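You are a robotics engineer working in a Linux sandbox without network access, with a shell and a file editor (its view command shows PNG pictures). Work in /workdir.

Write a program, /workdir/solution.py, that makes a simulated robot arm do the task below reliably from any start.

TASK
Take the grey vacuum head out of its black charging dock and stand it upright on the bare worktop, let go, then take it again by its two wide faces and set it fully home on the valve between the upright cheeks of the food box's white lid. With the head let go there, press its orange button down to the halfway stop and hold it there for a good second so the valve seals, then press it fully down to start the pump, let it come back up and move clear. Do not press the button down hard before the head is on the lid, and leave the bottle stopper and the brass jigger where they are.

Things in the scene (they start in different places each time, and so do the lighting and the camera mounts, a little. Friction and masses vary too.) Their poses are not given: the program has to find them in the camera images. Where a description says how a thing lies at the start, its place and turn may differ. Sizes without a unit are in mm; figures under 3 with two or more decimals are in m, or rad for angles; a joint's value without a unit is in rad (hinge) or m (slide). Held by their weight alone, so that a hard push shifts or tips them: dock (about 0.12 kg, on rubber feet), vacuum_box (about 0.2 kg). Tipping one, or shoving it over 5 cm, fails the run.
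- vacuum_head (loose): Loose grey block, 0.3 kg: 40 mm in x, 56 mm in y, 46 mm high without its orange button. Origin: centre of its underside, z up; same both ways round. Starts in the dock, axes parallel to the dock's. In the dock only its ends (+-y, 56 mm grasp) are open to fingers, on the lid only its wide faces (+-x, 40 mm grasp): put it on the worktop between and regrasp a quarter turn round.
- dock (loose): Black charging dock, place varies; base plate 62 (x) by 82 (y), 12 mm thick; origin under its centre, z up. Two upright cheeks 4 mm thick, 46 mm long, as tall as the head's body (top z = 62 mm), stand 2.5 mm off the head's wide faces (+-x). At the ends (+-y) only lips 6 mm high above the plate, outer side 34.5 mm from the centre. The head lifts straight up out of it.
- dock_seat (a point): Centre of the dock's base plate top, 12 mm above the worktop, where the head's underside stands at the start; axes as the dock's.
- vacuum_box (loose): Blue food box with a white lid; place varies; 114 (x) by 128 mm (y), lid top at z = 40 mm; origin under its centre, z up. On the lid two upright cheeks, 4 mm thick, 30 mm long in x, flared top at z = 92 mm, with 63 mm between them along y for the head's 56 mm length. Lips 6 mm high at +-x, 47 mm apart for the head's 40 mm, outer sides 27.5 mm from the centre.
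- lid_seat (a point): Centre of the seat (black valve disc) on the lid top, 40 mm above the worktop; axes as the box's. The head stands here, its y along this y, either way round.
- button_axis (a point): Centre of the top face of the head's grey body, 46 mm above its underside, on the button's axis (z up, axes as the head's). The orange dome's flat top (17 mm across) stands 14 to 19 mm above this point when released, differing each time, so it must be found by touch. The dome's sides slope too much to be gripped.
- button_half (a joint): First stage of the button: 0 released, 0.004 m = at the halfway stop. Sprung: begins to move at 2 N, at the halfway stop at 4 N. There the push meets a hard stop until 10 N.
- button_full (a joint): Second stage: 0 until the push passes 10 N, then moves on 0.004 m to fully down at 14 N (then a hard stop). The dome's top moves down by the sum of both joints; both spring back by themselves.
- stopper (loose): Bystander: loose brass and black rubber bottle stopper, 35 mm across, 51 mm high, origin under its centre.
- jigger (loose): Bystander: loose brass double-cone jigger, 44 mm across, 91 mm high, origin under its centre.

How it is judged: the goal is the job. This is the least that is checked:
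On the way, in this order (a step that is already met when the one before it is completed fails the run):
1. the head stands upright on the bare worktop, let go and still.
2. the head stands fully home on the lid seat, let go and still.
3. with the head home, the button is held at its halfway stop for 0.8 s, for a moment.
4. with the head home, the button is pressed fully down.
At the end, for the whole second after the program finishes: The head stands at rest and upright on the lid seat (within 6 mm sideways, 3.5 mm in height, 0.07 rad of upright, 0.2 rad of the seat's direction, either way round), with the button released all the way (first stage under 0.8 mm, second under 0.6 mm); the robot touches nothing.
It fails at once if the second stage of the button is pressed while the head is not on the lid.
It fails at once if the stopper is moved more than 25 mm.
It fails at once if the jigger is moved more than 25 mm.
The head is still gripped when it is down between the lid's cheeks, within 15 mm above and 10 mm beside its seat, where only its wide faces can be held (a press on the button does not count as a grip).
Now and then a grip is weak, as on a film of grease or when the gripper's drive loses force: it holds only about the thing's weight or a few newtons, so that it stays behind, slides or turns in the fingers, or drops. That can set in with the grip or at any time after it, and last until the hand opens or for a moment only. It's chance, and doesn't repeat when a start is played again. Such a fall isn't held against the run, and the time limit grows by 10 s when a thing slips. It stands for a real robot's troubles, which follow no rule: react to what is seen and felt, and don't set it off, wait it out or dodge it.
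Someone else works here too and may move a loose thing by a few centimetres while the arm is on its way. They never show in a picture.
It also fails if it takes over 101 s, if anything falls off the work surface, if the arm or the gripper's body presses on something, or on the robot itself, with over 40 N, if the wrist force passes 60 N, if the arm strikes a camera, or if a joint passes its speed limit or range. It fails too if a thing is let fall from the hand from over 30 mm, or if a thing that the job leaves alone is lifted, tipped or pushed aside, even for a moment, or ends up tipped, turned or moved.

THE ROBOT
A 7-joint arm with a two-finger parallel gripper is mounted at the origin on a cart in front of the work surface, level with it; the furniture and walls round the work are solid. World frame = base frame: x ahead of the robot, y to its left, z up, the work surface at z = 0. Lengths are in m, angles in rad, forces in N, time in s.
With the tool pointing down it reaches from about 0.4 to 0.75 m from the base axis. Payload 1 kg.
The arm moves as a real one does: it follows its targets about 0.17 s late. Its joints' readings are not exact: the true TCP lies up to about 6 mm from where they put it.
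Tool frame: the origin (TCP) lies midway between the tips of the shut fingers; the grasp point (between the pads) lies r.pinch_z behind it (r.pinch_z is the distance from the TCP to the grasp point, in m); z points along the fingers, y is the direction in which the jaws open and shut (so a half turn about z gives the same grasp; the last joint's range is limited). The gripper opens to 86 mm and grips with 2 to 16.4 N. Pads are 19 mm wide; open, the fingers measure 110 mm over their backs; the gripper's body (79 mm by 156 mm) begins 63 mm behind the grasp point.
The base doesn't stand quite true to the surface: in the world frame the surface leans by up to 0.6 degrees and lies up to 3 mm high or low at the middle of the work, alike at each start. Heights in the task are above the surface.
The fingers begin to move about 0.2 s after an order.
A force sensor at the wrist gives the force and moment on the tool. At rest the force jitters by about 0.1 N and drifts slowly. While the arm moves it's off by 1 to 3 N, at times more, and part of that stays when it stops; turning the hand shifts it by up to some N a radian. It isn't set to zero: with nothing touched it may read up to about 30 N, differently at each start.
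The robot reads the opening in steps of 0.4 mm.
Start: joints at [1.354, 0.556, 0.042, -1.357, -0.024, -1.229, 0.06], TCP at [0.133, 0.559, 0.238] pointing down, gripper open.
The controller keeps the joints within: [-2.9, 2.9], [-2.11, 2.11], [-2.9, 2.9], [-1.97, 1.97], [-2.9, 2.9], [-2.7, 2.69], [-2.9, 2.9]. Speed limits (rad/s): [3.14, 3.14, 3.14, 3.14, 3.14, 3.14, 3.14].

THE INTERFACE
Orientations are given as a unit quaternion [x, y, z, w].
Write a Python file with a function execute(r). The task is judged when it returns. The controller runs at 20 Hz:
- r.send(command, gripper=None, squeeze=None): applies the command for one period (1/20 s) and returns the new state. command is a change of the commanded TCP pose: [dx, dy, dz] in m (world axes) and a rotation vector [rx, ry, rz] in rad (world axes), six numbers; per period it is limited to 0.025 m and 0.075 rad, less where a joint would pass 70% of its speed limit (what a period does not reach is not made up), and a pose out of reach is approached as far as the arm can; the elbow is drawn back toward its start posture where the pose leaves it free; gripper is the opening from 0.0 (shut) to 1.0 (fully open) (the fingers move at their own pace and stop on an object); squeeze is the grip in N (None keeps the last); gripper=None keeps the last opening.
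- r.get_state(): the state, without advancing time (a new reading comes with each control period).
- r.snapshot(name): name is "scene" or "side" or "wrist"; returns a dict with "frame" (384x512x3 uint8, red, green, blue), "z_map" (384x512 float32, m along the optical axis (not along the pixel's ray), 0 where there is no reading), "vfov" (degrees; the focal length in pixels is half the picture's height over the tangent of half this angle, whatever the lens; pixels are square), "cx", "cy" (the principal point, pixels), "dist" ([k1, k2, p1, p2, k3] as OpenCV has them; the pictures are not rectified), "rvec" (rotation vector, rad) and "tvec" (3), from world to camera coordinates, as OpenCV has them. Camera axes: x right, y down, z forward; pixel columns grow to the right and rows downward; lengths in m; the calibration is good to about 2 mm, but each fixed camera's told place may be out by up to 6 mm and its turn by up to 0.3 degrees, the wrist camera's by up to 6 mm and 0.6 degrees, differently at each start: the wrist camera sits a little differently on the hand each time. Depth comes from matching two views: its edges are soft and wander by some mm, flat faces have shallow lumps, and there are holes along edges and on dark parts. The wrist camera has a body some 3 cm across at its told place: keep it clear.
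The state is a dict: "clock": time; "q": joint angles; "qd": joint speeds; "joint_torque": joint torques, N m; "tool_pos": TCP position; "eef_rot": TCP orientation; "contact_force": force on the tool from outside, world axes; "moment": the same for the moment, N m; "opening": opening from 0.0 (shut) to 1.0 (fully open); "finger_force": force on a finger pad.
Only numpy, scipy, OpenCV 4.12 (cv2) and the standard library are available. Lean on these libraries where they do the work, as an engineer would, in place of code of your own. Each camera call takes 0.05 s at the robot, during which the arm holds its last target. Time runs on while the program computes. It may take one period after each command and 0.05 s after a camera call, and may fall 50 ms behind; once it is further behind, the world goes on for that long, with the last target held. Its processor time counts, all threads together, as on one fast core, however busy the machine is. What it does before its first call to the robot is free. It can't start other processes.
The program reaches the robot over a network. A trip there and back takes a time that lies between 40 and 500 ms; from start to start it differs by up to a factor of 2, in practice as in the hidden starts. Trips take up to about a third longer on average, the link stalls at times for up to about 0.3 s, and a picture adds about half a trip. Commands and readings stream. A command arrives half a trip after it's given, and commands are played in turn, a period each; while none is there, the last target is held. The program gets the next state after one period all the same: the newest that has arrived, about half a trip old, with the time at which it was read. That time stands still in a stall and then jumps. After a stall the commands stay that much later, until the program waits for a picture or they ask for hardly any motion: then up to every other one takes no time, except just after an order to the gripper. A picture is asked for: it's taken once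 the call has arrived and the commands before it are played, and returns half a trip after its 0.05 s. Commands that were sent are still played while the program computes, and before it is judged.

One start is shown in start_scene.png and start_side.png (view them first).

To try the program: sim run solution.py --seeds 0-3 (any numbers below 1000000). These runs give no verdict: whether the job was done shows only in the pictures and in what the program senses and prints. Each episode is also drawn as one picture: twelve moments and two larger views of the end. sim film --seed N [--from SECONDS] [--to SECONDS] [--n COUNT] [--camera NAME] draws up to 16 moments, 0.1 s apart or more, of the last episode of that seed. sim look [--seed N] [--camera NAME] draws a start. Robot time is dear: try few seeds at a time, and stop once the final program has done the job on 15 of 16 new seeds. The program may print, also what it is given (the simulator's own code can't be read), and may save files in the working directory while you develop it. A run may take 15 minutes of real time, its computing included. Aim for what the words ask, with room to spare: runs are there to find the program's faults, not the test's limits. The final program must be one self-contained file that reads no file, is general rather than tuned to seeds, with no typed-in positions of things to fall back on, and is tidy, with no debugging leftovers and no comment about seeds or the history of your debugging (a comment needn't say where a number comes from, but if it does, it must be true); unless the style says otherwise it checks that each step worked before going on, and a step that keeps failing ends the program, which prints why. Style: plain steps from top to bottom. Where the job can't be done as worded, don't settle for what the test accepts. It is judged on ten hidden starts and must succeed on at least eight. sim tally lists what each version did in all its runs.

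View /workdir/start_scene.png

View /workdir/start_side.png

```bash
cd /workdir; ls -la; sim --help; sim run --help; sim look --help; sim film --help; nproc; python3 -c "import matplotlib; print(matplotlib.__version__)"
```

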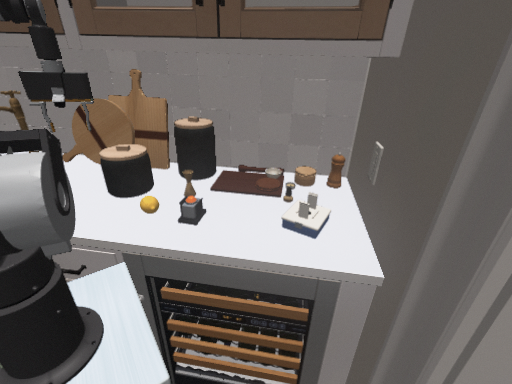

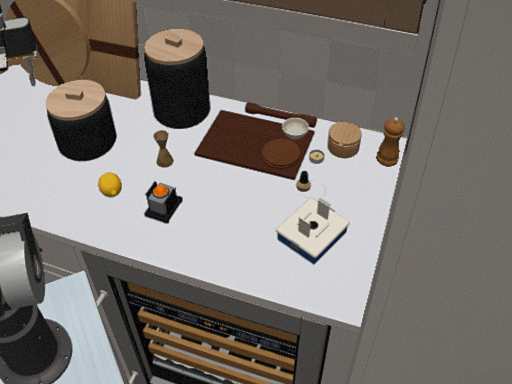

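```text
total 624
drwxr-xr-x  3 agent agent   4096 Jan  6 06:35 .
drwxr-xr-x 23 root  root    4096 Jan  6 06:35 ..
drwxr-xr-x  2 agent agent   4096 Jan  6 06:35 pics
-rw-r--r--  1 agent agent 272538 Jan  1  1970 start_scene.png
-rw-r--r--  1 agent agent 349844 Jan  1  1970 start_side.png
usage: sim [-h] {run,look,film,tally} ...

positional arguments:
  {run,look,film,tally}

options:
  -h, --help            show this help message and exit
usage: sim run [-h] [--seeds SEEDS] [--film] program

positional arguments:
  program

options:
  -h, --help     show this help message and exit
  --seeds SEEDS
  --film
usage: sim look [-h] [--seed SEED] [--camera CAMERA]

options:
  -h, --help       show this help message and exit
  --seed SEED
  --camera CAMERA
usage: sim film [-h] [--seed SEED] [--from START] [--to STOP] [--n N]
                [--camera CAMERA]

options:
  -h, --help       show this help message and exit
  --seed SEED
  --from START
  --to STOP
  --n N
  --camera CAMERA
4
Traceback (most recent call last):
  File "<string>", line 1, in <module>
    import matplotlib; print(matplotlib.__version__)
    ^^^^^^^^^^^^^^^^^
ModuleNotFoundError: No module named 'matplotlib'
```

```bash
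cd /workdir; for s in 1 2 3 4 5 6; do sim look --seed $s --camera side; done; sim look --seed 1 --camera wrist; ls pics; sim tally
cat > probe0.py <<'E'
import numpy as np, pickle, time
def execute(r):
    s=r.get_state(); print(s, r.pinch_z, [a for a in dir(r) if not a.startswith('_')])
    d={n:r.snapshot(n) for n in ('scene','side','wrist')}
    d['s']=r.get_state(); print(d['s']['clock'])
    for n in ('scene','side','wrist'): print(n,{k:v for k,v in d[n].items() if k not in('frame','z_map')})
    pickle.dump(d,open('d0_%d.pkl'%int(time.time()*1000),'wb'))
E
sim run probe0.py --seeds 0; ls
```

```text
picture: /workdir/pics/look_1.png
picture: /workdir/pics/look_2.png
picture: /workdir/pics/look_3.png
picture: /workdir/pics/look_4.png
picture: /workdir/pics/look_5.png
picture: /workdir/pics/look_6.png
picture: /workdir/pics/look_7.png
look_1.png
look_2.png
look_3.png
look_4.png
look_5.png
look_6.png
look_7.png
no runs yet
seed 0: ran (1.9 s)
  peaks (forces smoothed over 0.04 s; joint_speed as a share of its limit): {'wrist_N': 0.12, 'joint_speed': 0.0}
  printed:
    {'clock': 0.0, 'q': array([ 1.35368219,  0.55586556,  0.04366232, -1.35714157, -0.02156157,
           -1.22930538,  0.06033179]), 'qd': array([-0.00756062, -0.00120444, -0.00507254,  0.00095459, -0.00169262,
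            0.00392539,  0.000466  ]), 'joint_torque': array([-3.36688681e-01, -4.02249151e+01, -1.76727668e+00,  1.25338677e+01,
           -6.47520066e-01, -2.93796965e-02,  6.30135524e-02]), 'tool_pos': array([0.13182999, 0.55965075, 0.23820367]), 'eef_rot': array([ 0.78454317,  0.6200727 , -0.00098033, -0.00094757]), 'contact_force': array([  6.24950497,  12.06010296, -20.20376912]), 'moment': array([ 0.31961959, -0.38850853, -0.13448666]), 'finger_force': 0.0, 'opening': 0.9988543371522095} 0.0115 ['Unreachable', 'get_state', 'pinch_z', 'send', 'snapshot']
    0.55
    scene {'vfov': 73.08679064212208, 'cx': 253.78288219577502, 'cy': 191.16737203097267, 'dist': array([0.0147456, 0.       , 0.       , 0.       , 0.       ]), 'rvec': array([ 1.91858705, -0.66877937,  0.37140979]), 'tvec': array([-0.33512669,  0.27202011,  0.45574205])}
    side {'vfov': 36.39918780178514, 'cx': 258.0745375072935, 'cy': 177.41979527115942, 'dist': array([-0.16220011,  0.        ,  0.        ,  0.        ,  0.        ]), 'rvec': array([ 2.31876902, -0.56594029,  0.19155758]), 'tvec': array([-0.41594785,  0.34421871,  1.09288298])}
    wrist {'vfov': 62.32140353035172, 'cx': 259.7314158499755, 'cy': 191.229695921164, 'dist': array([-0.07192106,  0.        ,  0.        ,  0.        ,  0.        ]), 'rvec': array([-2.82897948,  0.33060632,  0.0527784 ]), 'tvec': array([0.02148348, 0.51291739, 0.55615209])}
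1 run
d0_1799217369021.pkl
pics
probe0.py
start_scene.png
start_side.png
```

```bash
cd /workdir; python3 -c "
import cv2,numpy as np,pickle,glob
ims=[cv2.imread(f'pics/look_{i}.png') for i in range(1,8)]
print([i.shape for i in ims])
cv2.imwrite('m.png',np.vstack([np.hstack(ims[:3]),np.hstack(ims[3:6])]))
d=pickle.load(open(glob.glob('d0*')[0],'rb'))
rows=[]
from scipy.spatial.transform import Rotation as R
for n in ('scene','side','wrist'):
  z=d[n]['z_map']; print(z.max(), z[z>0].min())
  Rc=R.from_rotvec(d[n]['rvec']).as_matrix(); c=-Rc.T@d[n]['tvec']; print(n,c,Rc.T)
  zc=cv2.applyColorMap(np.clip(z/1.8*255,0,255).astype('uint8'),cv2.COLORMAP_TURBO); zc[z==0]=0
  rows.append(np.vstack([d[n]['frame'][...,::-1],zc]))
Rt=R.from_quat(d['s']['eef_rot']).as_matrix()
print(Rt.T@(c-d['s']['tool_pos']),Rt.T@Rc.T)
cv2.imwrite('m2.png',np.hstack(rows))
"
```

View /workdir/m.png

View /workdir/m2.png

```text
[(384, 512, 3), (384, 512, 3), (384, 512, 3), (384, 512, 3), (384, 512, 3), (384, 512, 3), (384, 512, 3)]
1.4692152 0.2566306
scene [ 0.10279899 -0.44805052  0.42742105] [[ 0.79770241 -0.28528824  0.5313017 ]
 [-0.60181169 -0.3201367   0.73166603]
 [-0.03864654 -0.90339533 -0.42706361]]
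1.9132679 0.35671175
side [ 0.16662602 -0.65174943  1.01653863] [[ 0.8920602  -0.34243238  0.29490452]
 [-0.45115095 -0.63682887  0.62522941]
 [-0.02629508 -0.69078872 -0.72257838]]
1.6877047 0.06666786
wrist [0.1307274  0.63962506 0.38293742] [[ 0.97296442 -0.2202438  -0.06951909]
 [-0.23094142 -0.93105506 -0.28249342]
 [-0.00250868  0.29091088 -0.95674687]]
[ 0.07744466 -0.01986773 -0.14458615] [[-3.35845986e-05 -9.56767704e-01 -2.90853157e-01]
 [ 9.99999967e-01 -1.06674377e-04  2.35438399e-04]
 [-2.56286436e-04 -2.90853139e-01  9.56767676e-01]]
```

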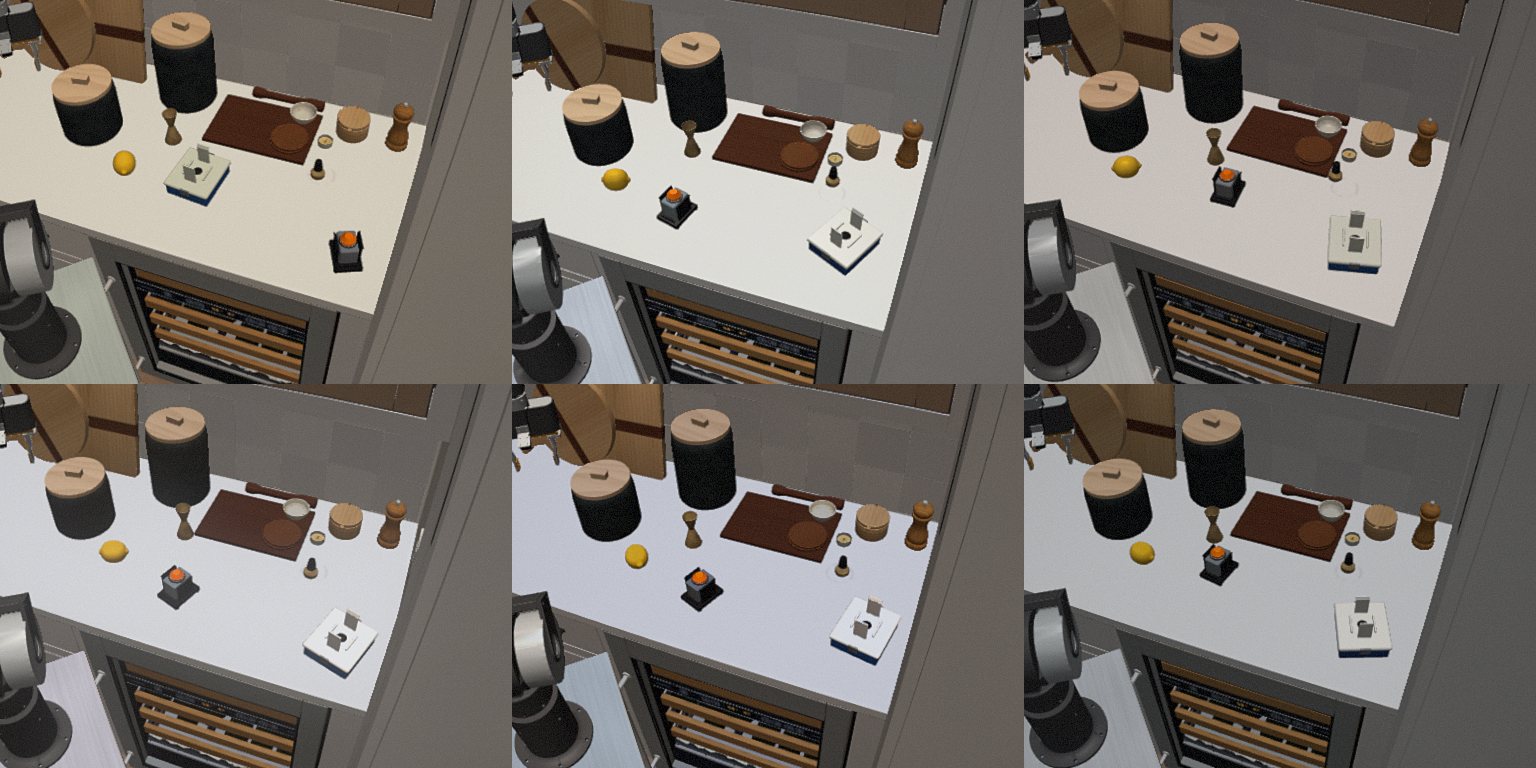

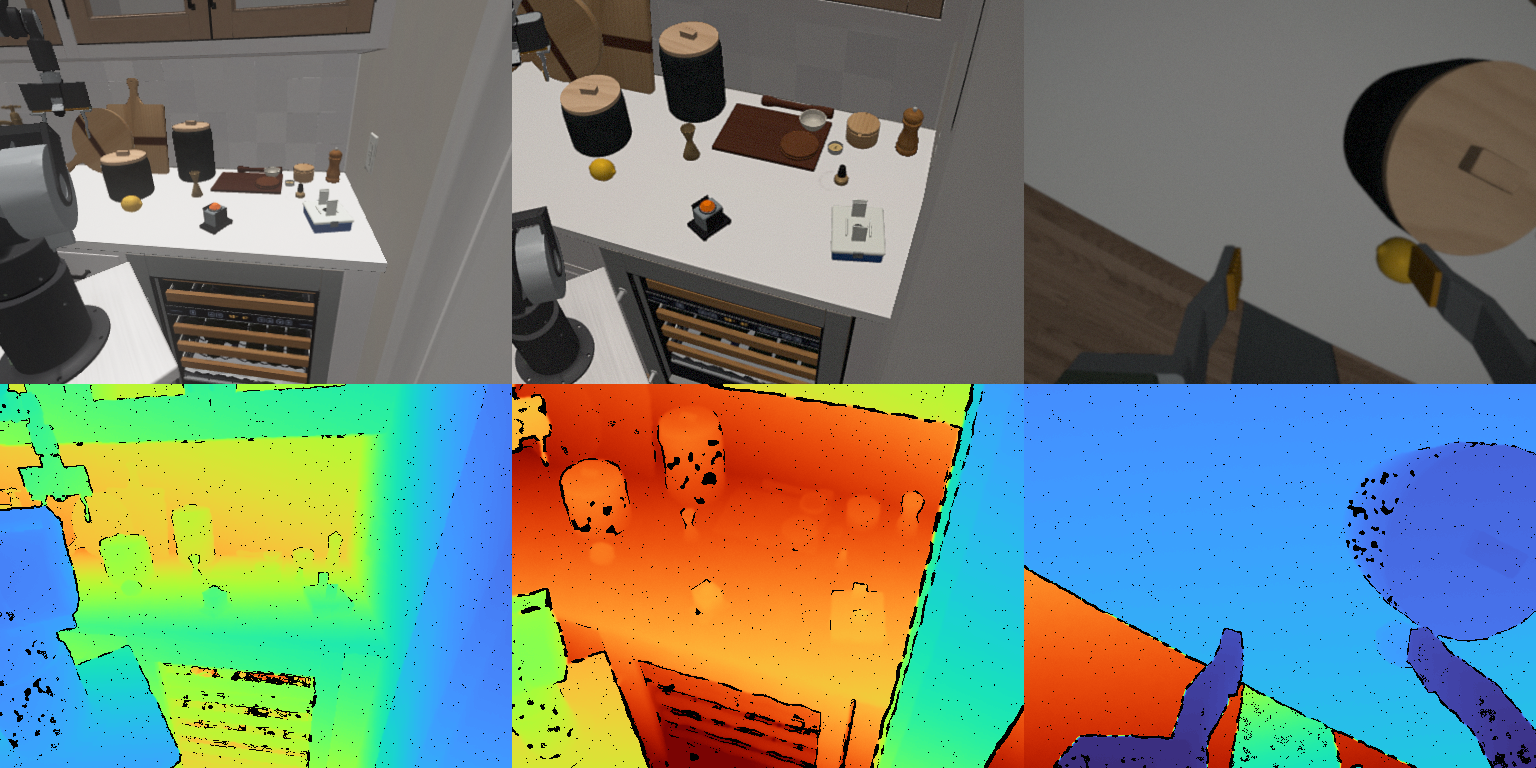

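```bash
cd /workdir; cat > u.py <<'E'
import cv2,numpy as np,pickle,glob
from scipy.spatial.transform import Rotation as R
def cloud(d):
    h,w=d['z_map'].shape; f=h/2/np.tan(np.radians(d['vfov'])/2)
    K=np.array([[f,0,d['cx']],[0,f,d['cy']],[0,0,1]])
    uv=np.stack(np.meshgrid(np.arange(w),np.arange(h)),-1).astype(np.float32)
    n=cv2.undistortPoints(uv.reshape(-1,1,2),K,d['dist']).reshape(h,w,2)
    pc=np.dstack([n,np.ones((h,w))])*d['z_map'][...,None]
    Rc=R.from_rotvec(d['rvec']).as_matrix()
    return (pc-d['tvec'])@Rc
def top(ds,x0=-.1,x1=1.1,y0=-.5,y1=.9,res=.002,zmax=.3):
    H,W=int((x1-x0)/res),int((y1-y0)/res)
    im=np.zeros((H,W,3),'uint8'); hz=np.zeros((H,W,3),'uint8')
    P=np.vstack([cloud(d)[d['z_map']>0] for d in ds]); C=np.vstack([d['frame'][d['z_map']>0] for d in ds])
    k=(P[:,2]>-.03)&(P[:,2]<zmax);P=P[k];C=C[k];o=np.argsort(P[:,2]);P=P[o];C=C[o]
    i=((x1-P[:,0])/res).astype(int);j=((y1-P[:,1])/res).astype(int);k=(i>=0)&(i<H)&(j>=0)&(j<W)
    im[i[k],j[k]]=C[k][:,::-1]
    hz[i[k],j[k]]=cv2.applyColorMap(np.clip((P[k,2]+.01)/zmax*255,0,255).astype('uint8')[:,None],cv2.COLORMAP_TURBO)[:,0]
    return im,hz
E
python3 -c "
from u import *
d=pickle.load(open(glob.glob('d0*')[0],'rb'))
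a,b=top([d['scene'],d['side'],d['wrist']],zmax=.45)
for im in a,b:
  for x in np.arange(0,1.1,.1):
    cv2.putText(im,'%.1f'%x,(0,int((1.1-x)/.002)),0,.4,(0,255,0)); cv2.line(im,(0,int((1.1-x)/.002)),(700,int((1.1-x)/.002)),(0,120,0))
  for y in np.arange(-.4,.9,.1):
    cv2.putText(im,'%.1f'%y,(int((.9-y)/.002),595),0,.4,(0,255,0)); cv2.line(im,(int((.9-y)/.002),0),(int((.9-y)/.002),600),(0,120,0))
cv2.imwrite('m.png',np.hstack([a,b]))
P=cloud(d['scene']); 
for u,v in [(250,20),(250,45),(250,60),(250,100),(150,30),(100,30),(350,20),(370,140),(420,100),(420,200)]: print(u,v,P[v,u])
"
```

View /workdir/m.png

```text
250 20 [0.59283023 0.21078156 0.54289928]
250 45 [0.58953851 0.21069613 0.4852975 ]
250 60 [0.76964804 0.45826654 0.45675441]
250 100 [0.76328885 0.46070505 0.31110866]
150 30 [0.3908413 0.4141845 0.5350732]
100 30 [0.28291888 0.5207577  0.54205679]
350 20 [0.7730595  0.0286328  0.52719851]
370 140 [ 0.83532869 -0.04018065  0.22060436]
420 100 [ 0.66630572 -0.22027661  0.36002284]
420 200 [ 0.59142846 -0.28824023  0.1986917 ]
```

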